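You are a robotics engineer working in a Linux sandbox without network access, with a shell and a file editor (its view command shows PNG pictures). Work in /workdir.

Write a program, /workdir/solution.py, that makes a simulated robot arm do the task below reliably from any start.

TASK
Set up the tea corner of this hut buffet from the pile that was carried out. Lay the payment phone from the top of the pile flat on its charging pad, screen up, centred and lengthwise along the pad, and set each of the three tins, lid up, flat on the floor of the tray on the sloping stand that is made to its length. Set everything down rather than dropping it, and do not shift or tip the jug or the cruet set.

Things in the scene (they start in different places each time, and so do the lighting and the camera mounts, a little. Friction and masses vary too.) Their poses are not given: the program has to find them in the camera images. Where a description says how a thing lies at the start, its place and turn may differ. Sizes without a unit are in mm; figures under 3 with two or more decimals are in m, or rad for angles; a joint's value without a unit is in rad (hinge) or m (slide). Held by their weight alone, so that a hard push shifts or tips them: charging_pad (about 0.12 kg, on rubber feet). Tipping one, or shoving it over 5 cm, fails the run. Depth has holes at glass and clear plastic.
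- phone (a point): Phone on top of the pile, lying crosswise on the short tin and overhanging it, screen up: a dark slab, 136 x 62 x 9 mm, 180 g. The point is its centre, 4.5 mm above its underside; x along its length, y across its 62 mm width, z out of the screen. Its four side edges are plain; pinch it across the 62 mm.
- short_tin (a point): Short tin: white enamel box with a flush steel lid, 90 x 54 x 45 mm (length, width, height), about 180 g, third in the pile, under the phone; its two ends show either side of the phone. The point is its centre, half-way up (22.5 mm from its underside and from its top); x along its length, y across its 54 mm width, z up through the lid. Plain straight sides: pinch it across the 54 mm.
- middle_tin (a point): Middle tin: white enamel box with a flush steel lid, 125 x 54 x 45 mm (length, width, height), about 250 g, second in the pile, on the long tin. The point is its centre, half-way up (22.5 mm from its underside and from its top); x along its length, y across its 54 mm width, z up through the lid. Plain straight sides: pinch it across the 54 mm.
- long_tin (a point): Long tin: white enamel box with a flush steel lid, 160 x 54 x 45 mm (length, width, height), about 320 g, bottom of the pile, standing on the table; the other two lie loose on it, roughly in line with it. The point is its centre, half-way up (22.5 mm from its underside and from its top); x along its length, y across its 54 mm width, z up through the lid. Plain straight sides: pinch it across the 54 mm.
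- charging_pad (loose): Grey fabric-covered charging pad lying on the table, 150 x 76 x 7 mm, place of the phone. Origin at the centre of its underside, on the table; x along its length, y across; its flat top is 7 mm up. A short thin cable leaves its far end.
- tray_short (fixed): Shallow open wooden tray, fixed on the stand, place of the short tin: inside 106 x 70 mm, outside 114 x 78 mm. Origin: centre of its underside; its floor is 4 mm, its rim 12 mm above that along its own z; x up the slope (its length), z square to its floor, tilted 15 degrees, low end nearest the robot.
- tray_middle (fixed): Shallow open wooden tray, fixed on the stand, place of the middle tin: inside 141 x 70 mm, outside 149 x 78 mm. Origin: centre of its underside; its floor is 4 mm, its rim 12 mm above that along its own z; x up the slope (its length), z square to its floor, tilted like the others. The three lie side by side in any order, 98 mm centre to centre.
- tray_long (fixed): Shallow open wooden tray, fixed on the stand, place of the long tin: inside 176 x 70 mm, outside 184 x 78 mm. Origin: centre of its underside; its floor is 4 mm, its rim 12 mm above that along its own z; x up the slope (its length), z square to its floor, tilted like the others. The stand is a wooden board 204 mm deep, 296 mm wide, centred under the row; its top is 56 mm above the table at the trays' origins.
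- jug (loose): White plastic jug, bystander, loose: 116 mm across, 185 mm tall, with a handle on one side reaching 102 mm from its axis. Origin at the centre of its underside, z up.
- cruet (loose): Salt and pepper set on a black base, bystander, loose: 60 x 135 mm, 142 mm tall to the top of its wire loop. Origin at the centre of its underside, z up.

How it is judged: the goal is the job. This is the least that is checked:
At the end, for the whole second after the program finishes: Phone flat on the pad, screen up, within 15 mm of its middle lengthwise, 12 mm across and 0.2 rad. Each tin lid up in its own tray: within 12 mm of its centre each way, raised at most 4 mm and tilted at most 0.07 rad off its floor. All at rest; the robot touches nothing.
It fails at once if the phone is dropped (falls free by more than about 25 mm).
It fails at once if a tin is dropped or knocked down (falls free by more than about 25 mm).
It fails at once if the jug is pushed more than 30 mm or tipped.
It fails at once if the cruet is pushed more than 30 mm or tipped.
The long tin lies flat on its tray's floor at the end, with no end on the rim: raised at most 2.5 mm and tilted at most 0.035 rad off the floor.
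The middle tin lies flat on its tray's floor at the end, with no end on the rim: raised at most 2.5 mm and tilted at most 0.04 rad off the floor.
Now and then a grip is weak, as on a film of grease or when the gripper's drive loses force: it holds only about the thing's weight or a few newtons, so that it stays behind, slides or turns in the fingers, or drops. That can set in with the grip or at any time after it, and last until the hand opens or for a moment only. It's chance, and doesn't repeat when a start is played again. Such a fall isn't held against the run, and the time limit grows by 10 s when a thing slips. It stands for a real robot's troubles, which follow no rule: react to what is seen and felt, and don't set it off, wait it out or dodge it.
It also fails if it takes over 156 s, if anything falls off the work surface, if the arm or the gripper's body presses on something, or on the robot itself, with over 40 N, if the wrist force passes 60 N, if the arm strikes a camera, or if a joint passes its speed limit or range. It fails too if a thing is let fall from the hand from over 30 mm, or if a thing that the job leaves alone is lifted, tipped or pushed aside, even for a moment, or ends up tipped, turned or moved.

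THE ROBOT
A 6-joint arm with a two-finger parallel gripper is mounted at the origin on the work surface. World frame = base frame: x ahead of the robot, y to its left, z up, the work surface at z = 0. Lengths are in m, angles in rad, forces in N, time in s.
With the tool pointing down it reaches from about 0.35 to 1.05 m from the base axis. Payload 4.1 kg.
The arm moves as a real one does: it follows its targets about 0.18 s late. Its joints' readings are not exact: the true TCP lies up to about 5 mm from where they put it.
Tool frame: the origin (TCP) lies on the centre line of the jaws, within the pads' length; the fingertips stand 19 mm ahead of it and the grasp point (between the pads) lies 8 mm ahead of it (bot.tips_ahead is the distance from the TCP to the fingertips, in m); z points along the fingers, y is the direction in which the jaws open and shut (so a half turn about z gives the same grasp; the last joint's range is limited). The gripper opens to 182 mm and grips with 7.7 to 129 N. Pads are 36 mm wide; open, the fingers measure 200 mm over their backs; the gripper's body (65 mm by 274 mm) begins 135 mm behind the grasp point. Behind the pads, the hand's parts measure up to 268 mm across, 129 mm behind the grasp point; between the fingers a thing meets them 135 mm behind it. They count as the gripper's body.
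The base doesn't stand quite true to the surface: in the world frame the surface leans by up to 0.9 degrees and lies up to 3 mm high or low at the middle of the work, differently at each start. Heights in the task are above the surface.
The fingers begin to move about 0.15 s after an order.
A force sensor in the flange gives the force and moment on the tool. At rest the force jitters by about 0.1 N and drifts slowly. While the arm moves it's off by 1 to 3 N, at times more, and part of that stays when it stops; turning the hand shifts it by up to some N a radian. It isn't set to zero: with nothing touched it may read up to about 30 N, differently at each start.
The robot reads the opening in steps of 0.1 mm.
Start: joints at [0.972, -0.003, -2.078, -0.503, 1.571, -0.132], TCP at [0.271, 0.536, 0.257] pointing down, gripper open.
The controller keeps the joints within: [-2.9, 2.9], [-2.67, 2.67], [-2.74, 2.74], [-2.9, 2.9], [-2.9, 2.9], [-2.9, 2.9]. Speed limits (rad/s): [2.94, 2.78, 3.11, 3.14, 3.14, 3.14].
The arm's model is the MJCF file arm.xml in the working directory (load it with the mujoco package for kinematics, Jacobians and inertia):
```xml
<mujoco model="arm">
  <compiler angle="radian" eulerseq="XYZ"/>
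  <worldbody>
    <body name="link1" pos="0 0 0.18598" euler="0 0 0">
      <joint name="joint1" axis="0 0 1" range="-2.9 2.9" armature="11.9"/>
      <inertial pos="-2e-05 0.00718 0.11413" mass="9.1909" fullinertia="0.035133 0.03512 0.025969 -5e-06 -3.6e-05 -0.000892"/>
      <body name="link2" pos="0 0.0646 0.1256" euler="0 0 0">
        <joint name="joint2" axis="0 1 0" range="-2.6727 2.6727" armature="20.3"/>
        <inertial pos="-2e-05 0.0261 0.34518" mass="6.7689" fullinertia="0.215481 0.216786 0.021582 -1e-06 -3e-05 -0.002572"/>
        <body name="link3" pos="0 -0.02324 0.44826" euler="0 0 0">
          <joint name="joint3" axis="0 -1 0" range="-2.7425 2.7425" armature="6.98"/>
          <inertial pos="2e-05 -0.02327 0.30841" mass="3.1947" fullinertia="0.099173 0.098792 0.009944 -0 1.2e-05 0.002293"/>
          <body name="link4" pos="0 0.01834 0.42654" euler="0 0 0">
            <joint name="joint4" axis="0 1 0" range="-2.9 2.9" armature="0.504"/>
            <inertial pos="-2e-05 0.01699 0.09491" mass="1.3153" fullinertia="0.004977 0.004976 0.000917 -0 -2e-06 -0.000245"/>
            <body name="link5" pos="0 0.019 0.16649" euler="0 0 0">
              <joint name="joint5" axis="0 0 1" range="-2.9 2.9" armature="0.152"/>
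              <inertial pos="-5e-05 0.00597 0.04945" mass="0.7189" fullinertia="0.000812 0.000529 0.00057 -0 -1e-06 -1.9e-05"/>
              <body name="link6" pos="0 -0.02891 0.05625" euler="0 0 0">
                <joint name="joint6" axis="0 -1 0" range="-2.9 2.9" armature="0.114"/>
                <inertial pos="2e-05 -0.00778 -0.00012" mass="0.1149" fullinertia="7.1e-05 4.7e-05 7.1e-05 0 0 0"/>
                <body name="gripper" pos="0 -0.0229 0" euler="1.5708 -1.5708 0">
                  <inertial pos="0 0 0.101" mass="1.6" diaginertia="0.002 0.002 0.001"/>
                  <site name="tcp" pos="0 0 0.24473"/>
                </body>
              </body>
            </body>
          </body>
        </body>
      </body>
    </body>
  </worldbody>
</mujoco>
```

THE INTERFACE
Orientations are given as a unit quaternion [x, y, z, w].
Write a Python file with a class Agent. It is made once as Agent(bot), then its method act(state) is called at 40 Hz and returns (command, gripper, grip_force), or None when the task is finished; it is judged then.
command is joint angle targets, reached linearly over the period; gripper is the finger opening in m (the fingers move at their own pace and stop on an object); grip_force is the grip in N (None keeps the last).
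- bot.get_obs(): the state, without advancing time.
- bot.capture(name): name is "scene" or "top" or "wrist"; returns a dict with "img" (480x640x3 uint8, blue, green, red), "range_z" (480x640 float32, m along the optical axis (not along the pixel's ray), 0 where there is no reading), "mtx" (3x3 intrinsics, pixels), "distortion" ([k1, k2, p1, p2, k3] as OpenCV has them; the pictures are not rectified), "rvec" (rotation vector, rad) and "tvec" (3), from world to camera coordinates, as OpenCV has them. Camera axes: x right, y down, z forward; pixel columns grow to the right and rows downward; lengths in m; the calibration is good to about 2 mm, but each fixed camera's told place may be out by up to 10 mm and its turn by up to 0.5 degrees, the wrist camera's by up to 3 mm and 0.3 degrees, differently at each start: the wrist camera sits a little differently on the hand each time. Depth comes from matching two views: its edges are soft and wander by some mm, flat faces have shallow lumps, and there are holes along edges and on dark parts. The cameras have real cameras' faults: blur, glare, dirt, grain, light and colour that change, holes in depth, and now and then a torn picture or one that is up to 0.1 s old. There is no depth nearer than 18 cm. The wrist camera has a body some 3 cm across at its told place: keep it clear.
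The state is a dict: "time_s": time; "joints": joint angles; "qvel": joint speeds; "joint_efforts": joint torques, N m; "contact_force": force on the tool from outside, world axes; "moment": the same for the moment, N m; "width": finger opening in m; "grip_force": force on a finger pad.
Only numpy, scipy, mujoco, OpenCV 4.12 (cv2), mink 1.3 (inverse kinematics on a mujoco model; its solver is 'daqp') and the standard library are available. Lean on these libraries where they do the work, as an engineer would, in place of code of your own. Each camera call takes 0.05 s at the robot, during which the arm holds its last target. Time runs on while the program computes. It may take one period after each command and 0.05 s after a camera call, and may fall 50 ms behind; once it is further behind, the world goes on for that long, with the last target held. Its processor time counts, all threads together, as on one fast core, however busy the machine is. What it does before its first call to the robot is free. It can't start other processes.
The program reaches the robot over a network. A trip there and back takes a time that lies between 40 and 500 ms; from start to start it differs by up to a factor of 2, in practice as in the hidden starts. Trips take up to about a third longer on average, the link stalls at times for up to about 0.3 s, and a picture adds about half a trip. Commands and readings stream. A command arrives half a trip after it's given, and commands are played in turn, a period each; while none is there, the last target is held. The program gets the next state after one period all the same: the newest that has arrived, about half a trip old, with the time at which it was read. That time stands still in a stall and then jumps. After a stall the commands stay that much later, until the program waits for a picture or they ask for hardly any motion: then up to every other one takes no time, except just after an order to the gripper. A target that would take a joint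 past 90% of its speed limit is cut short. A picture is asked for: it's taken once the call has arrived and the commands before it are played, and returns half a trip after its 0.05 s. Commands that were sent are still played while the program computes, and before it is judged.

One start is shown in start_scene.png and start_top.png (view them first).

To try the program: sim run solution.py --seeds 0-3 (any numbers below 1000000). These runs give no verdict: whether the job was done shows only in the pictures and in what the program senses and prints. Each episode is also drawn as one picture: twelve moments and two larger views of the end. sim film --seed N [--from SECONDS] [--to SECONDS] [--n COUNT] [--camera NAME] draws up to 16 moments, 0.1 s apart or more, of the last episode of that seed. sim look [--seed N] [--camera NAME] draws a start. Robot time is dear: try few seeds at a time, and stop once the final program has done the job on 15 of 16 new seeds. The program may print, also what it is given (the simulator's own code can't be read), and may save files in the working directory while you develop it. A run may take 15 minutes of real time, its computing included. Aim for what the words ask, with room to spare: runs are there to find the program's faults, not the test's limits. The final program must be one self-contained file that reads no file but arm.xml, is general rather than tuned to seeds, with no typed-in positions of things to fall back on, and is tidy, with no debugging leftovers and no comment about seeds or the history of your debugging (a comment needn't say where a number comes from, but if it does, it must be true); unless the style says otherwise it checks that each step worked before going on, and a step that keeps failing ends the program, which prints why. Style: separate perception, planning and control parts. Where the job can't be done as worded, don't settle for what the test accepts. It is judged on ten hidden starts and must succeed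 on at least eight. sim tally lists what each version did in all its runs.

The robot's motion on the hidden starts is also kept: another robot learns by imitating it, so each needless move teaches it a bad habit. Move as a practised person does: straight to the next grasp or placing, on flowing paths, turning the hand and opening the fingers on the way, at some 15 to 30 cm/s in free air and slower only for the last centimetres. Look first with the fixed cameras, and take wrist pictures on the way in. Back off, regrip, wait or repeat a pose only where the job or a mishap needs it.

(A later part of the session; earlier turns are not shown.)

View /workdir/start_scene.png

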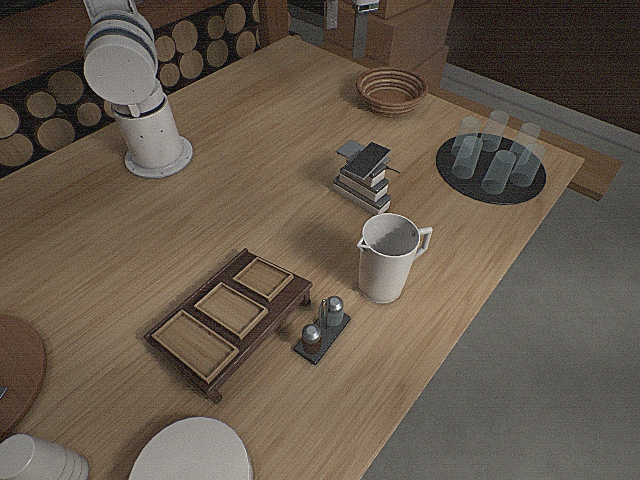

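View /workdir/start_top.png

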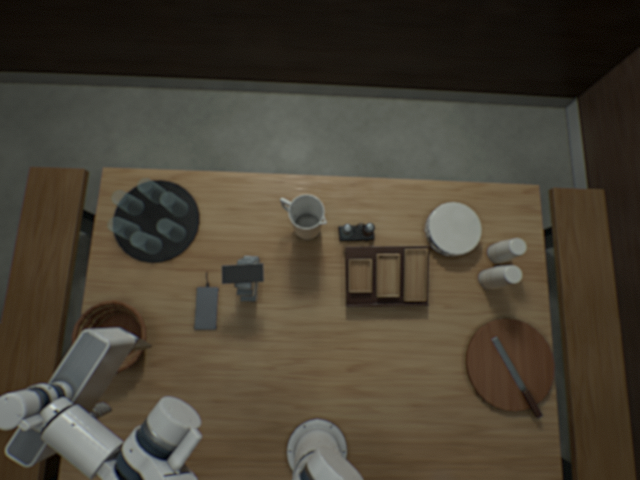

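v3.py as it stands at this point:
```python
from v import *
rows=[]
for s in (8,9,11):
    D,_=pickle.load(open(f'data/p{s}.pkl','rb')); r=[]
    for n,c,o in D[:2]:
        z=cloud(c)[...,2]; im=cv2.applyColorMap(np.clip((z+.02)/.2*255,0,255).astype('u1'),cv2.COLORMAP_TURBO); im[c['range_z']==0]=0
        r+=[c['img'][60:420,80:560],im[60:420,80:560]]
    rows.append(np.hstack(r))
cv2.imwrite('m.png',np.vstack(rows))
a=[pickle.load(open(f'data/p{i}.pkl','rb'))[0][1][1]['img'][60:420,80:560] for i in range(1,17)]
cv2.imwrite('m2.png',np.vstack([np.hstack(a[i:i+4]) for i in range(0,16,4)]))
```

```bash
cd /workdir; cat > solution.py <<'E'
"""Sets up the tea corner: the phone on its pad, each tin in its tray.

Perception finds poses in pictures, Planning turns poses into grasps and paths,
Control plays paths while watching force and grip, and Task strings them together.

Poses are 4x4 matrices in the robot's frame; lengths are in m. The "hand" frame lies
between the fingertips: x towards the wrist camera, y across the jaws, z up the fingers.
"""
import itertools
from collections import deque
from dataclasses import dataclass

import cv2
import mink
import mujoco
import numpy as np
from scipy.interpolate import BPoly
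from scipy.ndimage import uniform_filter1d
from scipy.spatial import cKDTree
from scipy.spatial.transform import Rotation

cv2.setNumThreads(1)

# ======================================================================================
# The things, and geometry helpers
# ======================================================================================

SIZES = {  # in the order of the pile, top first
    "phone": (0.136, 0.062, 0.009),
    "short tin": (0.090, 0.054, 0.045),
    "middle tin": (0.125, 0.054, 0.045),
    "long tin": (0.160, 0.054, 0.045),
}
PILE_HEIGHT = sum(size[2] for size in SIZES.values())
PAD = (0.150, 0.076, 0.007)
BOARD = (0.204, 0.296)
BOARD_HEIGHT, BOARD_SLOPE = 0.056, np.radians(15)
TRAY_LENGTHS = {"short tin": 0.114, "middle tin": 0.149, "long tin": 0.184}
TRAY_WIDTH, TRAY_PITCH, TRAY_WALL, TRAY_FLOOR, TRAY_RIM = 0.078, 0.098, 0.004, 0.004, 0.012
CRUET_HEIGHT, JUG_HEIGHT = 0.142, 0.185
WORK_CENTRE, WORK_HALF = (0.62, 0.0), (0.34, 0.58)  # the surface within reach in front of the arm


class Failure(Exception):
    """The job cannot go on."""


class Mishap(Exception):
    """A step went wrong and can be tried again."""


def shift(x=0.0, y=0.0, z=0.0):
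    pose = np.eye(4)
    pose[:3, 3] = x, y, z
    return pose


def turn(yaw=0.0, pitch=0.0, roll=0.0):
    pose = np.eye(4)
    pose[:3, :3] = Rotation.from_euler("ZYX", [yaw, pitch, roll]).as_matrix()
    return pose


def angles(pose):
    """Yaw, pitch and roll of a pose."""
    return Rotation.from_matrix(pose[..., :3, :3]).as_euler("ZYX")


def inverse(pose):
    return np.linalg.inv(pose)


def transform(pose, points):
    return points @ pose[:3, :3].T + pose[:3, 3]


def tilt(pose):
    """Angle between a pose's z axis and its parent's."""
    return np.arccos(np.clip(pose[2, 2], -1, 1))


def box_distance(local_points, size):
    """Distance from points to a box centred on their origin; negative inside."""
    beyond = np.abs(local_points) - np.asarray(size) / 2
    return np.linalg.norm(np.maximum(beyond, 0), axis=-1) + np.minimum(beyond.max(axis=-1), 0)


def box_surface(pose, size, step=0.012):
    """A lattice of points on a box's faces."""
    axes = [np.linspace(-side / 2, side / 2, int(side / step) + 2) for side in size]
    points = np.stack(np.meshgrid(*axes), axis=-1).reshape(-1, 3)
    return transform(pose, points[box_distance(points, size) > -1e-6])


@dataclass(eq=False)
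class Thing:
    name: str
    size: tuple
    pose: np.ndarray  # of its centre
    placed: bool = False

    @property
    def is_phone(self):
        return self.name == "phone"


@dataclass
class Scene:
    """What the robot believes about the table."""
    things: list
    pad: np.ndarray      # centre of the pad
    stand: np.ndarray    # centre of the board's top, x up the slope
    order: tuple         # the tins' trays, from right to left
    clutter: np.ndarray  # points on everything else that stands on the table
    table: np.ndarray

    def goal(self, thing):
        if thing.is_phone:
            return self.pad @ shift(z=(PAD[2] + thing.size[2]) / 2)
        slot = self.order.index(thing.name) - 1
        return self.stand @ shift(0, slot * TRAY_PITCH, TRAY_FLOOR + thing.size[2] / 2)

    def boxes(self, skip=None):
        """Pose and size of every known solid but one."""
        board = (self.stand @ shift(z=TRAY_RIM - 0.02), (*BOARD, 0.04))
        return [board, (self.pad, PAD)] + [(t.pose, t.size) for t in self.things if t is not skip]

    def obstacles(self, skip=None):
        return np.vstack([self.clutter] + [box_surface(*box) for box in self.boxes(skip)])

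    def move(self, correction):
        for thing in self.things:
            thing.pose = correction @ thing.pose
        self.pad, self.stand, self.table = (correction @ p for p in (self.pad, self.stand, self.table))
        self.clutter = transform(correction, self.clutter)


# ======================================================================================
# Perception
# ======================================================================================

class View:
    """One picture, freed of lens distortion. Missing depth is NaN."""

    def __init__(self, shot):
        self.matrix = np.asarray(shot["mtx"], float)
        self.image, depth = shot["img"], cv2.medianBlur(shot["range_z"], 5)
        distortion = np.asarray(shot["distortion"], float)
        if distortion.any():
            maps = cv2.initUndistortRectifyMap(self.matrix, distortion, None, self.matrix,
                                               depth.shape[::-1], cv2.CV_32FC1)
            self.image = cv2.remap(self.image, *maps, cv2.INTER_LINEAR)
            depth = cv2.remap(depth, *maps, cv2.INTER_NEAREST)
        self.depth = np.where(depth > 0, depth, np.nan).astype(np.float32)
        world_to_camera = shift(*np.ravel(shot["tvec"]))
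        world_to_camera[:3, :3] = cv2.Rodrigues(np.asarray(shot["rvec"], float))[0]
        self.pose = inverse(world_to_camera)

    def cloud(self, stride):
        depth = self.depth[::stride, ::stride]
        rows, cols = np.nonzero(np.isfinite(depth))
        rays = np.c_[cols * stride, rows * stride, np.ones(len(rows))] @ inverse(self.matrix).T
        return transform(self.pose, rays * depth[rows, cols, None])

    def _pixels(self, plane, grid):
        local = inverse(self.pose) @ plane
        homography = self.matrix @ local[:3, [0, 1, 3]]
        u, v, w = (a * grid.x + b * grid.y + c for a, b, c in homography.astype(np.float32))
        return u / w, v / w, w

    def colours(self, plane, grid):
        """The picture as projected on a plane."""
        u, v, _ = self._pixels(plane, grid)
        return cv2.remap(self.image, u, v, cv2.INTER_LINEAR).astype(np.float32)

    def surface(self, plane, grid):
        """The points seen through each cell of a grid on a plane, in the plane's frame."""
        u, v, distance = self._pixels(plane, grid)
        share = cv2.remap(self.depth, u, v, cv2.INTER_NEAREST, borderValue=np.nan) / distance
        x, y, z = (inverse(plane) @ self.pose)[:3, 3].astype(np.float32)
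        return np.dstack([x + (grid.x - x) * share, y + (grid.y - y) * share, z - z * share])

    def relief(self, plane, grid):
        return self.surface(plane, grid)[..., 2]


class Grid:
    """Cell centres around the origin of a plane: columns run along x, rows along y."""

    def __init__(self, half_x, half_y, cell):
        self.cell = cell
        axes = [np.arange(-round(h / cell), round(h / cell) + 1) * cell for h in (half_x, half_y)]
        self.x, self.y = (a.astype(np.float32) for a in np.meshgrid(*axes))

    def rectangle(self, length, width, y=0.0):
        """How much of each cell a rectangle covers."""
        along = np.clip((length / 2 - np.abs(self.x)) / self.cell + 0.5, 0, 1)
        across = np.clip((width / 2 - np.abs(self.y - y)) / self.cell + 0.5, 0, 1)
        return (along * across).astype(np.float32)

    def blur(self, values, sigma):
        return cv2.GaussianBlur(values, (0, 0), sigma / self.cell)


@dataclass
class Match:
    offset: np.ndarray  # of the template from the centre of the evidence
    score: float        # 1 for perfect evidence under the whole template
    agreement: float    # 1 if the evidence there is, however little, all agrees


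def peak(values, index):
    """A maximum's index, refined by a parabola."""
    if not 0 < index < len(values) - 1:
        return float(index)
    before, top, after = values[index - 1:index + 2]
    return index + 0.5 * (before - after) / min(before - 2 * top + after, -1e-9)


def match(evidence, template, cell, reach, yaws):
    """Slides and turns a template over evidence to where their product is greatest."""
    evidence = np.nan_to_num(evidence).astype(np.float32)
    rows, cols = template.shape
    slack = round(reach / cell)
    size = np.array([cols, rows]) + 2 * slack
    centre = (np.array(evidence.shape[::-1]) - 1) / 2

    def correlate(yaw):
        warp = cv2.getRotationMatrix2D(tuple(centre), np.degrees(yaw), 1)
        warp[:, 2] += (size - 1) / 2 - centre
        turned = cv2.warpAffine(evidence, warp, tuple(size))
        return turned, cv2.matchTemplate(turned, template, cv2.TM_CCORR)

    best = [correlate(yaw)[1].max() for yaw in yaws]
    yaw = np.interp(peak(best, int(np.argmax(best))), range(len(yaws)), yaws)
    turned, scores = correlate(yaw)
    row, col = np.unravel_index(scores.argmax(), scores.shape)
    x, y = (peak(scores[row], col) - slack) * cell, (peak(scores[:, col], row) - slack) * cell
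    weight = np.abs(turned[row:row + rows, col:col + cols] * template).sum()
    return Match(turn(yaw) @ shift(x, y), scores.max() / np.abs(template).sum(),
                 scores.max() / max(weight, 1e-6))


def outline_template(size, cell, band):
    """+1 on a rectangle and -1 on a band around it."""
    grid = Grid(size[0] / 2 + band + 2 * cell, size[1] / 2 + band + 2 * cell, cell)
    outer = grid.rectangle(size[0] + 2 * band, size[1] + 2 * band)
    return grid.blur(2 * grid.rectangle(*size[:2]) - outer, cell)


def face_evidence(relief, tolerance):
    """+1 where a surface lies in the plane, -1 where one sees past it, 0 where it is hidden."""
    return np.where(relief < tolerance, np.clip(3 * (relief / tolerance + 1), -1, 1), 0)


def fit_plane(points, tolerance, max_slope=0.8, level_below=0.0):
    """The main plane among points, as a pose over their origin, and the points' mask in it.

    A slope under level_below is put down to noise. Returns None without a plane.
    """
    if len(points) < 30:
        return None
    design, z = np.c_[points[:, :2], np.ones(len(points))], points[:, 2]
    triples = np.random.default_rng(0).integers(len(points), size=(80, 3))
    triples = triples[np.abs(np.linalg.det(design[triples])) > 1e-6]
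    trials = np.linalg.solve(design[triples], z[triples, None])[..., 0]
    trials = np.vstack([[0, 0, np.median(z)], trials[np.hypot(*trials[:, :2].T) < max_slope]])
    few = slice(None, None, len(points) // 400 + 1)
    misfit = np.minimum(np.abs(trials @ design[few].T - z[few]), tolerance)
    a, b, c = trials[misfit.sum(axis=1).argmin()]
    for _ in range(3):
        inside = np.abs(design @ [a, b, c] - z) < tolerance
        if inside.sum() < 20:
            return None
        a, b, c = np.linalg.lstsq(design[inside], z[inside], rcond=None)[0]
    if np.hypot(a, b) < level_below:
        a, b, c = 0, 0, np.median(z[inside])
    return shift(z=c) @ turn(0, -np.arctan(a), np.arctan(b / np.hypot(1, a))), inside


def find_table(view, guess):
    """The table's plane, as a small correction of a guess."""
    points = transform(inverse(guess), view.cloud(6))
    near = (np.abs(points) < (*WORK_HALF, 0.035)).all(axis=1)
    fit = fit_plane(points[near], 0.006, max_slope=0.05)
    if fit is None:
        raise Mishap("the table is not seen")
    return guess @ fit[0]


def find_box(view, guess, size, reach=0.03, swing=0.3, gate=0.018, level_below=0.035, step=0.004):
    """A box's pose from the depth of its top face, near a guess; None if it is not there.

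    reach, swing and gate bound the guess's error along the face, in yaw and in height.
    The face stands at least twice `step` above whatever lies around it.
    """
    cell, band = 0.0015, 0.008
    template = outline_template(size, cell, band)
    face = guess @ shift(z=size[2] / 2)
    within = Grid(size[0] / 2 - 0.005, size[1] / 2 - 0.005, 0.002)
    for reach, swing, gate in ((reach, swing, gate), (0.008, 0.06, 0.006)):
        points = view.surface(face, within).reshape(-1, 3)
        fit = fit_plane(points[np.abs(points[:, 2]) < gate], 0.002, level_below=level_below)
        if fit is None:
            return None
        face = face @ fit[0]
        half = size[0] / 2 + band + reach
        evidence = face_evidence(view.relief(face, Grid(half, half, cell)), step)
        yaws = np.linspace(-swing, swing, max(7, round(swing / 0.03)) | 1)
        found = match(evidence, template, cell, reach, yaws)
        face = face @ found.offset
    if found.score < 0.12 or found.agreement < 0.8:
        return None
    return face @ shift(z=-size[2] / 2)


def tray_cover(grid, order, inset=0.0):
    """How much of each cell of the board the trays cover, less a margin."""
    return sum(grid.rectangle(TRAY_LENGTHS[name] - 2 * inset, TRAY_WIDTH - 2 * inset, slot * TRAY_PITCH)
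               for slot, name in enumerate(order, -1))


def find_stand(view, guess, order, reach=0.025, swing=0.1):
    """The stand's pose from the trays' rims in a wrist picture; None if too little of them shows."""
    cell = 0.002
    board = Grid(BOARD[0] / 2 - 0.004, BOARD[1] / 2, cell)
    floors, rims = tray_cover(board, order, TRAY_WALL + 0.006), tray_cover(board, order)
    rims = board.blur(rims - tray_cover(board, order, TRAY_WALL), cell)
    template = rims - board.blur(rims, 0.006)
    stand = guess
    for reach, swing, gate in ((reach, swing, 0.015), (0.006, 0.024, 0.004)):
        floor = stand @ shift(z=TRAY_FLOOR)
        points = view.surface(floor, board)[floors > 0.99]
        fit = fit_plane(points[np.abs(points[:, 2]) < gate], 0.002, max_slope=0.06, level_below=0.02)
        if fit is None:
            return None
        stand = floor @ fit[0] @ shift(z=-TRAY_FLOOR)
        around = Grid(BOARD[0] / 2 + reach + 0.02, BOARD[1] / 2 + reach + 0.02, cell)
        height = view.relief(stand @ shift(z=TRAY_RIM), around) + TRAY_RIM
        seen = (np.abs(height - TRAY_RIM / 2) < TRAY_RIM).astype(np.float32)
        height = np.nan_to_num(height) * seen
        ridges = seen * (height - around.blur(height, 0.006) / (around.blur(seen, 0.006) + 1e-6))
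        found = match(np.clip(ridges / 0.003, -1, 1), template, cell, reach, np.linspace(-swing, swing, 7))
        stand = stand @ found.offset
    return stand if found.score > 0.08 and found.agreement > 0.6 else None


def survey_phone(views, table):
    """The phone is the slab of its size at the pile's height."""
    cell, size = 0.005, SIZES["phone"]
    plane, grid = table @ shift(z=PILE_HEIGHT), Grid(*WORK_HALF, cell)
    for view in views:
        relief = view.relief(plane, grid)
        flat = cv2.blur((np.abs(relief) < 0.009).astype(np.float32), (11, 11))
        cell_index = np.unravel_index(cv2.blur(flat, (9, 9)).argmax(), flat.shape)
        spot = plane @ shift(grid.x[cell_index], grid.y[cell_index])
        evidence = face_evidence(view.relief(spot, Grid(0.13, 0.13, 0.003)), 0.006)
        found = match(evidence, outline_template(size, 0.003, 0.012), 0.003, 0.04,
                      np.linspace(-1.7, 1.7, 29))
        if found.score > 0.5:
            return spot @ found.offset @ shift(z=-size[2] / 2)
    raise Mishap("the phone is not seen on the pile")


def survey_stand(views, table):
    """The stand is the board of its size and height, its low end towards the robot."""
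    cell = 0.008
    grid = Grid(*WORK_HALF, cell)
    template = outline_template(BOARD, cell, 0.024)
    for view in views:
        points = transform(inverse(table), view.cloud(2))
        points = points[np.abs(points[:, 2] - BOARD_HEIGHT - TRAY_FLOOR) < 0.038]
        edges = [np.append(axis, axis[-1] + cell) - cell / 2 for axis in (grid.y[:, 0], grid.x[0])]
        filled = np.histogram2d(points[:, 1], points[:, 0], edges)[0] > 0
        found = match(2.0 * filled - 1, template, cell, 0.5, np.linspace(-0.75, 0.75, 13))
        if found.score > 0.6:
            return table @ found.offset @ shift(z=BOARD_HEIGHT) @ turn(pitch=-BOARD_SLOPE)
    raise Mishap("the stand is not seen")


def survey_trays(view, stand):
    """For each order of the light trays on the dark board: its score and the stand's pose."""
    cell = 0.004
    around, board = Grid(0.17, 0.21, cell), Grid(BOARD[0] / 2 - 0.004, BOARD[1] / 2 - 0.002, cell)
    light = np.log(view.colours(stand @ shift(z=TRAY_RIM / 2), around).mean(axis=2) + 10)
    dark, bright = np.percentile(light[around.rectangle(*BOARD) > 0], [10, 65])
    light = np.clip(2 * (light - dark) / (bright - dark + 1e-3) - 1, -1, 1)
    results = {}
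    for order in itertools.permutations(TRAY_LENGTHS):
        cover = board.blur(tray_cover(board, order), cell / 2)
        found = match(light, cover - cover.mean(), cell, 0.04, np.linspace(-0.12, 0.12, 5))
        results[order] = found.score, stand @ found.offset
    return results


def survey_pad(views, table, tall):
    """The pad is the low patch of its size that is greyer and darker than the wood."""
    cell = 0.006
    plane, grid = table @ shift(z=PAD[2]), Grid(*WORK_HALF, cell)
    evidence = 0
    for view in views:
        blue, _, red = np.moveaxis(np.log(view.colours(plane, grid) + 8), 2, 0)
        height = view.relief(plane, grid)
        hidden = cv2.dilate((np.abs(height) > 0.02).astype(np.uint8), np.ones((3, 3))) > 0
        woodiness = red - blue + 0.3 * red
        wood = np.median(woodiness[np.abs(height) < 0.02])
        coded = np.clip(128 + 80 * np.where(hidden, 0, woodiness - wood), 0, 255).astype(np.uint8)
        greyness = (cv2.medianBlur(coded, 35).astype(np.float32) - coded) / 80
        evidence = evidence + np.where(hidden, 0, np.clip(greyness / 0.2 - 0.5, -0.5, 1))
    x, y, _ = transform(inverse(plane), tall).T
    cols, rows = (np.round(v / cell).astype(int) + n // 2 for v, n in zip((x, y), grid.x.shape[::-1]))
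    inside = (cols >= 0) & (cols < grid.x.shape[1]) & (rows >= 0) & (rows < grid.x.shape[0])
    evidence[rows[inside], cols[inside]] = -1
    found = match(evidence / len(views), outline_template(PAD, cell, 0.018), cell, 0.52,
                  np.linspace(-1.6, 1.6, 17))
    if found.score < 0.15:
        raise Mishap("the pad is not seen")
    pad = plane @ found.offset
    close = match(evidence_around(evidence, found.offset, cell), outline_template(PAD, cell, 0.018),
                  cell, 0.018, np.linspace(-0.15, 0.15, 7))
    return pad @ close.offset @ shift(z=-PAD[2] / 2)


def evidence_around(evidence, offset, cell, half=25):
    """A square cut from evidence, centred on and turned with an offset from its middle."""
    middle = (np.array(evidence.shape[::-1]) - 1) / 2 + offset[:2, 3] / cell
    warp = np.c_[offset[:2, :2], middle - offset[:2, :2] @ [half, half]]
    return cv2.warpAffine(evidence.astype(np.float32), warp, (2 * half + 1,) * 2,
                          flags=cv2.INTER_LINEAR | cv2.WARP_INVERSE_MAP)


def survey_clutter(views, table, boxes):
    """Points on whatever stands on the table besides the given boxes."""
    points = transform(inverse(table), np.vstack([view.cloud(2) for view in views]))
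    points = points[(points[:, 2] > 0.025) & (points[:, 2] < JUG_HEIGHT + 0.01)
                    & (np.abs(points[:, :2]) < np.add(WORK_HALF, 0.12)).all(axis=1)]
    cells = np.round(points / 0.012).astype(int)
    _, first, count = np.unique(cells @ [1_000_000, 1000, 1], return_index=True, return_counts=True)
    points = transform(table, points[first[count > 1]])
    for pose, size in boxes:
        points = points[box_distance(transform(inverse(pose), points), size) > 0.015]
    neighbours = cKDTree(points).query(points, k=5)[0][:, -1]
    return points[neighbours < 0.022]


def survey(side, top):
    """Finds everything roughly with the two fixed cameras, in a frame levelled with the table."""
    views, table = (side, top), shift(*WORK_CENTRE)
    for view in views:
        view.pose = table @ inverse(find_table(view, table)) @ view.pose
    stand = survey_stand(views, table)
    side_trays, top_trays = (survey_trays(view, stand) for view in views)
    order = max(side_trays, key=lambda o: side_trays[o][0] + top_trays[o][0])
    (side_score, stand), (top_score, top_stand) = side_trays[order], top_trays[order]
    if max(side_score, top_score) < 0.5:
        raise Mishap("the trays are not seen")
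    top.pose = shift(*(stand - top_stand)[:2, 3]) @ top.pose
    stand[2, 3] = BOARD_HEIGHT

    phone = survey_phone(views, table)
    things, pose = [], phone
    for name, size in SIZES.items():
        if things:
            above = things[-1]
            pose = above.pose @ shift(z=-(above.size[2] + size[2]) / 2) @ turn(np.pi / 2 * above.is_phone)
        things.append(Thing(name, size, pose))
    pile = (things[2].pose, (0.19, 0.13, PILE_HEIGHT + 0.02))
    under_board = (stand @ shift(z=TRAY_RIM - 0.05), (*BOARD, 0.1))
    clutter = survey_clutter(views, table, [pile, under_board, (phone, SIZES["phone"])])
    pad = survey_pad(views, table, clutter)
    return Scene(things, pad, stand, order, clutter, table)


def find_strays(view, scene, thing):
    """Possible poses of a lost thing: the flat top of what the scene does not explain."""
    points = view.cloud(3)
    local = transform(inverse(scene.table), points)
    points = points[(local[:, 2] > 0.005) & (local[:, 2] < JUG_HEIGHT)
                    & (np.abs(local[:, :2]) < np.add(WORK_HALF, 0.1)).all(axis=1)]
    for pose, size in scene.boxes(skip=thing):
        points = points[box_distance(transform(inverse(pose), points), size) > 0.005]
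    points = points[cKDTree(scene.clutter).query(points, distance_upper_bound=0.02)[0] > 0.02]
    if not len(points):
        return
    cells = ((points[:, :2] - points[:, :2].min(axis=0)) / 0.006).astype(int)
    mask = np.zeros(cells.max(axis=0) + 1, np.uint8)
    mask[tuple(cells.T)] = 1
    mask = cv2.morphologyEx(mask, cv2.MORPH_OPEN, np.ones((3, 3)))
    _, labels, stats, _ = cv2.connectedComponentsWithStats(mask)
    for label in 1 + np.argsort(-stats[1:, cv2.CC_STAT_AREA])[:4]:
        blob = points[labels[tuple(cells.T)] == label]
        centre = shift(*np.median(blob, axis=0))
        fit = fit_plane(blob - centre[:3, 3], 0.003, max_slope=1.0)
        if fit is None:
            continue
        face = centre @ fit[0]
        flat = transform(inverse(face), blob[fit[1]])[:, :2].astype(np.float32)
        middle, (length, width), degrees = cv2.minAreaRect(flat)
        yaw = np.radians(degrees) + np.pi / 2 * (length < width)
        if min(length, width) > 0.025:
            yield face @ shift(*middle) @ turn(yaw) @ shift(z=-thing.size[2] / 2)


# ======================================================================================
# Planning
# ======================================================================================

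PERIOD = 0.025
SPEED, ACCELERATION, TOUCH_SPEED = 0.28, 0.8, 0.010
TURN_RADIUS = 0.17   # a turn of the hand counts as travel on this radius
MARGIN = 0.02        # wanted between hand or load and anything else
JAW_GAP = 0.011      # between each open finger and the thing
MAX_YAW = 2.5        # of the hand from the arm's plane, within the last joint's range


@dataclass
class Hand:
    """The shape of the hand, and of its load, for clearance checks."""
    opening: float
    load: tuple = None  # pose in the hand and size

    def boxes(self):
        finger = (0.036, 0.012, 0.14)
        boxes = [(shift(0, side * (self.opening + finger[1]) / 2, 0.07), finger) for side in (-1, 1)]
        boxes.append((shift(z=0.21), (0.065, 0.274, 0.14)))            # body
        boxes.append((shift(0.066, -0.015, 0.244), (0.04, 0.04, 0.04)))  # camera
        return boxes + ([self.load] if self.load else [])

    def clearance(self, poses, obstacles):
        """The distance to the nearest obstacle point at each pose, capped a little above the margin."""
        cap, nearest = 2 * MARGIN, []
        boxes = self.boxes()
        for pose in poses:
            least = cap
            for offset, size in boxes:
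                box = pose @ offset
                extent = np.abs(box[:3, :3]) @ size / 2 + cap
                close = obstacles[obstacles[:, 2] > box[2, 3] - extent[2]] - box[:3, 3]
                close = close[(np.abs(close[:, 0]) < extent[0]) & (np.abs(close[:, 1]) < extent[1])]
                if len(close):
                    least = min(least, box_distance(close @ box[:3, :3], size).min())
            nearest.append(least)
        return np.array(nearest)


# A path is an array of rows (x, y, z, yaw, pitch, roll) of the hand.

def as_row(pose):
    return np.r_[pose[:3, 3], angles(pose)]


def as_poses(path):
    poses = np.tile(np.eye(4), (len(path), 1, 1))
    poses[:, :3, 3] = path[:, :3]
    poses[:, :3, :3] = Rotation.from_euler("ZYX", path[:, 3:]).as_matrix()
    return poses


def line(start, end):
    return np.linspace(as_row(start), as_row(end), 60)


def curve(start, guides, end):
    """A Bezier curve between two poses, along which the hand turns smoothly."""
    points = np.array([start[:3, 3], *guides, end[:3, 3]])
    xyz = BPoly(points[:, None], [0, 1])(np.linspace(0, 1, 150))
    share = np.r_[0, np.cumsum(np.linalg.norm(np.diff(xyz, axis=0), axis=1) + 1e-9)]
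    share = share[:, None] / share[-1]
    return np.c_[xyz, angles(start) + (angles(end) - angles(start)) * share ** 2 * (3 - 2 * share)]


def descent(start, target, up, straight):
    """Lines up over a target, then goes the last stretch straight down along `up`."""
    entry = shift(*up * straight) @ target
    height = max((start - entry)[:3, 3] @ up, 0)
    guides = [entry[:3, 3] + up * height * share for share in (0.7, 0.35)]
    return np.vstack([curve(start, guides, entry), line(entry, target)])


def route(start, lift, goal, hand, obstacles):
    """Rises straight by the vector `lift`, then takes the first of ever wider arcs that is clear."""
    clear = shift(*lift) @ start
    a, b = clear[:3, 3], goal[:3, 3]
    if np.any(lift):
        a = a + lift / np.linalg.norm(lift) * min(0.045, 0.25 * np.linalg.norm(b - a))
    inward = -np.r_[(a + b)[:2], 0] / np.linalg.norm((a + b)[:2])
    at_start, at_goal = hand.clearance([clear, goal], obstacles)
    options = []
    for rise, bulge in ((0, 0), (0.04, 0), (0, 0.07), (0.08, 0), (0.05, 0.08), (0.13, 0),
                        (0.03, 0.16), (0.2, 0), (0.15, 0.14), (0.3, 0.05)):
        detour = inward * bulge + [0, 0, rise]
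        path = curve(clear, [a, a + 0.15 * (b - a) + detour, a + 0.7 * (b - a) + detour], goal)
        samples = path[6::7]
        wanted = np.minimum.reduce([
            np.full(len(samples), MARGIN),
            at_start - 0.002 + 0.2 * np.linalg.norm(samples[:, :3] - clear[:3, 3], axis=1),
            at_goal - 0.002 + 0.2 * np.linalg.norm(samples[:, :3] - b, axis=1)])
        options.append(((hand.clearance(as_poses(samples), obstacles) - wanted).min(), path))
        if options[-1][0] >= 0:
            break
    return np.vstack([line(start, clear), max(options, key=lambda option: option[0])[1]])


def viewpoint(target, up, height, back, hand, obstacles):
    """A pose above and a little behind a target, from which the way down is clear."""
    ahead = np.cross(target[:3, 1], up)
    wanted = min(MARGIN, hand.clearance([shift(*up * 0.04) @ target], obstacles)[0] - 0.002)
    options = []
    for rise, share in ((0, 1), (0.025, 1), (0, 0.5), (0.05, 0.7), (0.08, 0.5), (0.11, 0)):
        pose = shift(*(up * (height + rise) - ahead * back * share)) @ target
        way = as_poses(descent(pose, target, up, 0.04)[:150:25])
        options.append((hand.clearance(way, obstacles).min(), pose))
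        if options[-1][0] >= wanted:
            break
    return max(options, key=lambda option: option[0])[1]


def opening_for(thing):
    return thing.size[1] + 2 * (JAW_GAP - 0.002 * thing.is_phone)


def grip_depth(thing):
    """How far below its top the fingertips reach: a tin's tips stay well above the tray's rim."""
    return thing.size[2] if thing.is_phone else 0.027


def face_the_short_way(thing, hand_pose, goal):
    """Of a thing's two alike ends, names that one its front which needs the least turning."""
    def cost(pose):
        yaw = angles(pose)[0]
        beyond_range = abs(yaw - np.arctan2(pose[1, 3], pose[0, 3])) > MAX_YAW or abs(yaw) > MAX_YAW
        return abs(yaw - angles(hand_pose)[0]) + 1.2 * abs(yaw - angles(goal)[0]) + 10 * beyond_range
    return min((thing.pose, thing.pose @ turn(np.pi)), key=cost)


def choose_grasp(thing, goal, obstacles):
    """The hand's pose on a thing: upright over its centre, or leaning if the body needs room."""
    hand = Hand(opening_for(thing))
    leans = (0, -0.12, 0.12) if thing.is_phone else (0, -0.15, 0.15, -0.3, 0.3, -0.45, 0.45)
    options = []
    for lean in leans:
        tips = thing.size[2] / 2 - grip_depth(thing) + 0.018 * abs(np.sin(lean))
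        grasp = shift(z=tips) @ turn(pitch=lean)
        rooms = []
        for pose in (thing.pose, goal):
            higher = obstacles[transform(inverse(pose), obstacles)[:, 2] > thing.size[2] / 2 + 0.01]
            rooms.append(hand.clearance([pose @ grasp], higher)[0])
        options.append((min(rooms) - 0.01 * abs(lean), grasp))
        if min(rooms) > (0.009 if thing.is_phone else 0.016):
            break
    return max(options, key=lambda option: option[0])[1]


def schedule(path, slow=0.0):
    """One pose per period along a path, from rest to rest; its last `slow` m at touching speed."""
    scale = np.r_[1, 1, 1, [TURN_RADIUS] * 3]
    along = np.r_[0, np.cumsum(np.linalg.norm(np.diff(path * scale, axis=0), axis=1) + 1e-9)]
    count = max(int(along[-1] / 0.001), 4)
    s = np.linspace(0, along[-1], count)
    rows = np.column_stack([np.interp(s, along, column) for column in path.T])
    bend = np.gradient(np.gradient(uniform_filter1d(rows[:, :3], 9, axis=0, mode="nearest"), s, axis=0),
                       s, axis=0)
    bend[:6] = bend[-6:] = 0
    limit = np.minimum(SPEED ** 2, ACCELERATION / (np.linalg.norm(bend, axis=1) + 1e-6))
    limit[s > s[-1] - slow] = TOUCH_SPEED ** 2
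    limit[[0, -1]] = 0
    gain = 2 * ACCELERATION * s
    limit = np.minimum.accumulate(limit - gain) + gain
    limit = np.minimum.accumulate((limit + 0.6 * gain)[::-1])[::-1] - 0.6 * gain
    speed = np.sqrt(np.maximum(limit, 0))
    times = np.r_[0, np.cumsum(2 * np.diff(s) / (speed[1:] + speed[:-1] + 1e-9))]
    ticks = np.arange(-2, times[-1] / PERIOD + 4) * PERIOD
    progress = uniform_filter1d(np.interp(ticks, times, s), 7, mode="nearest")
    return as_poses(np.column_stack([np.interp(progress, s, column) for column in rows.T]))


# ======================================================================================
# Control
# ======================================================================================

GRIP_FORCE = 22.0
TOUCH_FORCE, BUMP_FORCE = 3.0, 14.0
SETTLE_TICKS = 7  # the arm's lag


class Lost(Mishap):
    """The held thing has left the fingers."""


class Kinematics:
    def __init__(self, tips_ahead):
        model = mujoco.MjModel.from_xml_path("arm.xml")
        self.configuration = mink.Configuration(model)
        self.task = mink.FrameTask("tcp", "site", position_cost=1.0, orientation_cost=0.5)
        self.limits = [mink.ConfigurationLimit(model)]
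        self.tcp_to_hand = shift(z=tips_ahead) @ turn(roll=np.pi)

    def forward(self, joints):
        self.configuration.update(np.asarray(joints, float))
        return self.configuration.get_transform_frame_to_world("tcp", "site").as_matrix() @ self.tcp_to_hand

    def solve(self, pose, joints):
        self.configuration.update(joints)
        self.task.set_target(mink.SE3.from_matrix(pose @ inverse(self.tcp_to_hand)))
        for _ in range(2):
            velocity = mink.solve_ik(self.configuration, [self.task], 1.0, "daqp", 1e-6, limits=self.limits)
            self.configuration.integrate_inplace(velocity, 1.0)
        if np.linalg.norm(self.task.compute_error(self.configuration)) > 0.01:
            raise Failure("a pose is out of the arm's reach")
        return self.configuration.q.copy()


class Arm:
    """Motions as generators of commands, one per period."""

    def __init__(self, bot):
        self.bot = bot
        self.kinematics = Kinematics(bot.tips_ahead)
        self.forces = deque(maxlen=20)
        self.state = self.joints = self.target = self.opening = None
        self.held_width = None

    def sense(self, state):
        self.state = state
        self.forces.append(np.asarray(state["contact_force"], float))
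        if self.joints is None:
            self.joints, self.opening = np.array(state["joints"], float), state["width"]
            self.target = self.pose

    @property
    def pose(self):
        return self.kinematics.forward(self.state["joints"])

    def command(self, pose=None):
        if pose is not None:
            self.joints, self.target = self.kinematics.solve(pose, self.joints), pose
        return self.joints, self.opening, GRIP_FORCE

    def wait(self, ticks):
        for _ in range(ticks):
            yield self.command()

    def capture(self, camera):
        view = View(self.bot.capture(camera))
        self.state = self.bot.get_obs()
        return view

    def lost_hold(self):
        return self.held_width is not None and self.state["width"] < self.held_width - 0.012

    def follow(self, path):
        """Plays a path through free air; brakes if the load is lost and backs off from a bump."""
        poses, usual = schedule(path), np.median(self.forces, axis=0)
        for index, pose in enumerate(poses):
            yield self.command(pose)
            if self.lost_hold():
                yield from self.brake(poses[index:])
                raise Lost("it slipped from the fingers")
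            usual += 0.03 * (self.forces[-1] - usual)
            if np.linalg.norm(np.mean(list(self.forces)[-2:], axis=0) - usual) > BUMP_FORCE:
                back = poses[max(index - 24, 0)]
                yield from (self.command(p) for p in schedule(line(self.target, back)))
                raise Mishap("the hand bumped into something")

    def brake(self, poses):
        rows = np.array([as_row(pose) for pose in poses[:8]])
        for progress in np.cumsum(np.linspace(0.9, 0.1, 9)):
            row = [np.interp(progress, range(len(rows)), column) for column in rows.T]
            yield self.command(as_poses(np.array([row]))[0])

    def touch_down(self, path, up, before=0.002, beyond=0.005):
        """Plays a path that should end in contact and stops where it does.

        Returns how far above the path's end that was, or None if nothing was felt.
        """
        end = as_poses(path[-1:])[0]
        path = np.vstack([path, line(end, shift(*-up * beyond) @ end)])
        poses = list(schedule(path, slow=before + beyond))
        for pose in poses + poses[-1:] * 14:
            yield self.command(pose)
            if self.lost_hold():
                raise Lost("it slipped from the fingers")
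            pushes = np.array(self.forces) @ up
            height = (self.pose - end)[:3, 3] @ up
            if pushes[-2:].min() - np.median(pushes) > (TOUCH_FORCE if height < 0.015 else 2 * TOUCH_FORCE):
                return height
        return None

    def ease_to(self, pose, ticks=4):
        for step in as_poses(np.linspace(as_row(self.target), as_row(pose), ticks + 1)[1:]):
            yield self.command(step)

    def grip(self, width):
        """Closes the fingers and checks that they stop on a thing of this width."""
        self.opening, widths = 0.0, deque(maxlen=3)
        for _ in range(60):
            yield self.command()
            widths.append(self.state["width"])
            stopped = len(widths) == 3 and np.ptp(widths) < 0.0005
            if stopped and abs(widths[-1] - width) < 0.004:
                self.held_width = width
                return
            if widths[-1] < width - 0.012:
                break
        raise Lost(f"the fingers closed to {1000 * widths[-1]:.0f} mm")

    def release(self, opening):
        self.held_width, self.opening = None, opening
        for _ in range(60):
            yield self.command()
            if self.state["width"] > opening - 0.008:
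                return
        raise Failure("the fingers do not open")


# ======================================================================================
# Task
# ======================================================================================

ATTEMPTS = 5
UP = np.array([0.0, 0.0, 1.0])


class Task:
    def __init__(self, arm):
        self.arm = arm
        self.scene = None
        self.registered = False     # whether the scene has been tied to the wrist camera yet
        self.exit = np.zeros(3)     # the straight rise that frees the fingers or their load

    def run(self):
        try:
            yield from self.look_around()
            while waiting := [thing for thing in self.scene.things if not thing.placed]:
                yield from self.put_away(waiting[0])
            yield from self.withdraw()
            print("Done: the phone is on its pad and the tins are in their trays.")
        except Failure as failure:
            print(f"Giving up: {failure}.")

    def look_around(self):
        for _ in range(ATTEMPTS):
            try:
                self.scene = survey(self.arm.capture("scene"), self.arm.capture("top"))
                return
            except Mishap as mishap:
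                reason = mishap
                yield from self.arm.wait(4)
        raise Failure(reason)

    def put_away(self, thing):
        lost = False
        for _ in range(ATTEMPTS):
            try:
                if lost:
                    yield from self.search(thing)
                grasp = yield from self.pick(thing)
                if grasp is not None:
                    yield from self.place(thing, grasp)
                thing.placed = True
                return
            except Mishap as mishap:
                print(f"{thing.name}: {mishap}")
                reason, lost = mishap, isinstance(mishap, Lost)
                if lost:
                    self.arm.held_width, self.arm.opening = None, opening_for(thing)
        raise Failure(f"{thing.name}: {reason}")

    def travel(self, goal, hand, obstacles):
        path = route(self.arm.target, self.exit, goal, hand, obstacles)
        self.exit = np.zeros(3)
        yield from self.arm.follow(path)
        yield from self.arm.wait(SETTLE_TICKS)

    def observe(self, measure):
        """Takes wrist pictures until one gives a measurement; None if none does."""
        for _ in range(3):
            result = measure(self.arm.capture("wrist"))
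            if result is not None:
                return result
            yield from self.arm.wait(2)
        return None

    def pick(self, thing):
        """Grips a thing and returns the hand's pose on it; None if it already lies in its place."""
        arm, scene = self.arm, self.scene
        hand, obstacles = Hand(opening_for(thing)), scene.obstacles(skip=thing)
        thing.pose = face_the_short_way(thing, arm.target, scene.goal(thing))
        grasp = choose_grasp(thing, scene.goal(thing), obstacles)
        above = viewpoint(thing.pose @ grasp, thing.pose[:3, 2], grip_depth(thing) + 0.065, 0.025,
                          hand, obstacles)
        if not np.any(self.exit):
            arm.opening = hand.opening
        yield from self.travel_opening(above, hand, scene.obstacles())

        if (yield from self.observe(lambda view: self.locate(view, thing))) is None:
            raise Lost("it is not where it was expected")
        if self.misplacement(thing) is None:
            self.exit = np.zeros(3)
            return None
        grasp = choose_grasp(thing, scene.goal(thing), scene.obstacles(skip=thing))
        target, up = thing.pose @ grasp, thing.pose[:3, 2]
        path = descent(arm.target, target, up, grip_depth(thing) + 0.01)
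        self.exit = up * (grip_depth(thing) + 0.008)
        if thing.is_phone:  # so thin that the fingertips go by the feel of what it lies on
            height = yield from arm.touch_down(path, up, before=0.003, beyond=0.004)
            if height is not None and height > 0.006:
                raise Mishap("a finger came down on it")
            yield from arm.ease_to(shift(*up * ((height or 0.0) + 0.0012)) @ target)
            grasp = shift(z=0.001) @ grasp
        else:
            yield from arm.follow(path)
        yield from arm.grip(thing.size[1])
        return grasp

    def travel_opening(self, goal, hand, obstacles):
        """Travels empty, setting the fingers for the next grasp once they are free."""
        for tick, command in enumerate(self.travel(goal, hand, obstacles)):
            if tick == 20:
                self.arm.opening = hand.opening
            yield command

    def locate(self, view, thing):
        """Measures a thing that lies free, and the one under it in the pile."""
        scene = self.scene
        guess = thing.pose
        pose = find_box(view, guess, thing.size, swing=0.45)
        if pose is None:
            return None
        if not self.registered:
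            table = find_table(view, scene.table)
            scene.move(table @ inverse(scene.table))
            scene.move(table @ shift(*(inverse(table) @ (pose - thing.pose))[:2, 3]) @ inverse(table))
            pose = find_box(view, thing.pose, thing.size, swing=0.45)
            self.registered = True
            if pose is None:
                return None
        thing.pose = pose
        for lower in scene.things[scene.things.index(thing) + 1:][:1]:
            found = find_box(view, lower.pose, lower.size, swing=0.45, gate=0.0045, level_below=1.0)
            if found is not None:
                lower.pose = found
        return pose

    def place(self, thing, grasp):
        arm, scene = self.arm, self.scene
        held, obstacles = inverse(grasp), scene.obstacles(skip=thing)
        hand = Hand(thing.size[1], (held, thing.size))
        goal = scene.goal(thing)
        height, back = (0.085, 0.05) if thing.is_phone else (0.065, 0.02)
        above = viewpoint(goal @ grasp, goal[:3, 2], height, back, hand, obstacles)
        yield from self.travel(above, hand, obstacles)

        held = yield from self.observe(lambda view: self.sight_goal(view, thing, held))
        if held is None:
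            raise Failure(f"the {thing.name} or its place cannot be made out")
        goal = scene.goal(thing)
        target, up = goal @ inverse(held), goal[:3, 2]
        thing.pose = goal
        self.exit = up * (grip_depth(thing) + 0.008)
        height = yield from arm.touch_down(descent(arm.target, target, up, 0.022), up)
        if height is not None:
            yield from arm.ease_to(shift(*up * height) @ target)
        yield from arm.release(opening_for(thing))

        pose = yield from self.observe(
            lambda view: find_box(view, goal, thing.size, reach=0.02, swing=0.15, level_below=0.0))
        if pose is None:
            raise Lost("it is not seen in its place")
        thing.pose = pose
        if fault := self.misplacement(thing):
            raise Mishap(fault)

    def sight_goal(self, view, thing, held):
        """Measures the place of a held thing, and returns how the thing lies in the hand."""
        scene, hand = self.scene, self.arm.pose
        if thing.is_phone:
            pad = find_box(view, scene.pad, PAD, reach=0.025, swing=0.15, gate=0.004, level_below=1.0,
                           step=0.0035)
            if pad is None:
                return None
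            scene.pad = pad
        else:
            stand = find_stand(view, scene.stand, scene.order)
            if stand is not None:
                scene.stand = stand
            elif not any(tin.placed for tin in scene.things[1:]):
                return None
        pose = find_box(view, hand @ held, thing.size, swing=0.06, gate=0.035)
        if pose is None:
            return None
        local = inverse(hand) @ pose
        return shift(*local[:3, 3]) @ turn(pitch=angles(local)[1])  # the pads rule out yaw and roll

    def misplacement(self, thing):
        """What is wrong with how a thing lies in its place; None if nothing."""
        error = inverse(self.scene.goal(thing)) @ thing.pose
        x, y, z = error[:3, 3]
        yaw = (angles(error)[0] + np.pi / 2) % np.pi - np.pi / 2
        if abs(x) > 0.0095 or abs(y) > 0.008 or abs(yaw) > 0.12:
            return f"it lies {1000 * np.hypot(x, y):.0f} mm and {abs(yaw):.2f} rad off its place"
        if abs(z) > 0.003 or tilt(error) > 0.05:
            return f"it lies raised by {1000 * z:.1f} mm and tilted by {tilt(error):.2f} rad"
        return None

    def search(self, thing):
        """Looks for a lost thing from above the spot where it was last felt."""
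        arm, scene = self.arm, self.scene
        x, y, _ = arm.target[:3, 3]
        yaw = angles(arm.target)[0]
        above = shift(x, y, 0.24) @ turn(yaw) @ shift(-0.03)
        self.exit = UP * 0.02
        yield from self.travel(above, Hand(arm.opening), scene.obstacles(skip=thing))
        for camera in ("wrist", "scene", "wrist", "top"):
            view = arm.capture(camera)
            for guess in find_strays(view, scene, thing):
                pose = find_box(view, guess, thing.size)
                if pose is not None:
                    thing.pose = pose
                    return
        raise Failure(f"the {thing.name} is not to be found")

    def withdraw(self):
        clear = shift(*self.exit) @ self.arm.target
        yield from self.arm.follow(line(self.arm.target, shift(z=0.04) @ clear))
        yield from self.arm.wait(SETTLE_TICKS)


class Agent:
    def __init__(self, bot):
        self.arm = Arm(bot)
        self.task = Task(self.arm)
        self.commands = self.task.run()

    def act(self, state):
        self.arm.sense(state)
        return next(self.commands, None)
E
cat > ts.py <<'E'
import pickle,sys,time,numpy as np,cv2,glob
import solution as S
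np.set_printoptions(precision=4,suppress=True,linewidth=200)
om=S.match; L=[]
def m(*a):
    r=om(*a); L.append((sys._getframe(1).f_code.co_name,round(float(r.score),2),round(float(r.agreement),2))); return r
S.match=m
def draw(v,pose,size,col,im):
    c=np.array([[a*size[0]/2,b*size[1]/2,size[2]/2] for a,b in((1,1),(1,-1),(-1,-1),(-1,1))])
    p=S.transform(S.inverse(v.pose)@pose,c)@v.matrix.T; p=p[:,:2]/p[:,2:]
    cv2.polylines(im,[(p*16).astype(np.int32)],True,col,1,cv2.LINE_AA,4)
def trays(v,stand,order,im):
    for i,n in enumerate(order,-1): draw(v,stand@S.shift(0,i*.098,.006),(S.TRAY_LENGTHS[n],.078,.012),(0,255,0),im)
if __name__=='__main__':
  ims=[]
  for s in range(1,17):
    D,_=pickle.load(open(f'data/p{s}.pkl','rb')); L.clear()
    t=time.process_time(); top,side=S.View(D[0][1]),S.View(D[1][1])
    try: sc=S.survey(side,top)
    except S.Mishap as e: print(s,e,L); continue
    tr=[l[1] for l in L if l[0]=='survey_trays']
    print(s,round(time.process_time()-t,3),[l for l in L if l[0]!='survey_trays'],np.sort(tr[:6])[-2:],np.sort(tr[6:])[-2:],len(sc.clutter))
    im=top.image.copy(); draw(top,sc.pad,S.PAD,(0,0,255),im); draw(top,sc.things[0].pose,S.SIZES['phone'],(0,255,255),im); trays(top,sc.stand,sc.order,im)
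    p=S.transform(S.inverse(top.pose),sc.clutter)@top.matrix.T
    for u,v in p[:,:2]/p[:,2:]: cv2.circle(im,(int(u),int(v)),0,(255,0,0))
    ims.append(cv2.resize(im[150:400,130:500],None,fx=1.3,fy=1.3))
    if s<5:
        L.clear();v=S.View(D[5][1]); t=time.process_time(); p=S.find_box(v,sc.things[0].pose,S.SIZES['phone']); print('  phone',time.process_time()-t,p is not None and S.as_row(S.inverse(sc.things[0].pose)@p),L)
        for i in (6,7):
            L.clear();v=S.View(D[i][1]); t=time.process_time(); p=S.find_stand(v,sc.stand,sc.order); print('  stand',time.process_time()-t,p is not None and S.as_row(p),S.as_row(sc.stand),L)
  while len(ims)<16: ims.append(ims[0]*0)
  cv2.imwrite('m.png',np.vstack([np.hstack(ims[i:i+4]) for i in range(0,16,4)]))
E
OMP_NUM_THREADS=1 OPENBLAS_NUM_THREADS=1 python ts.py
```

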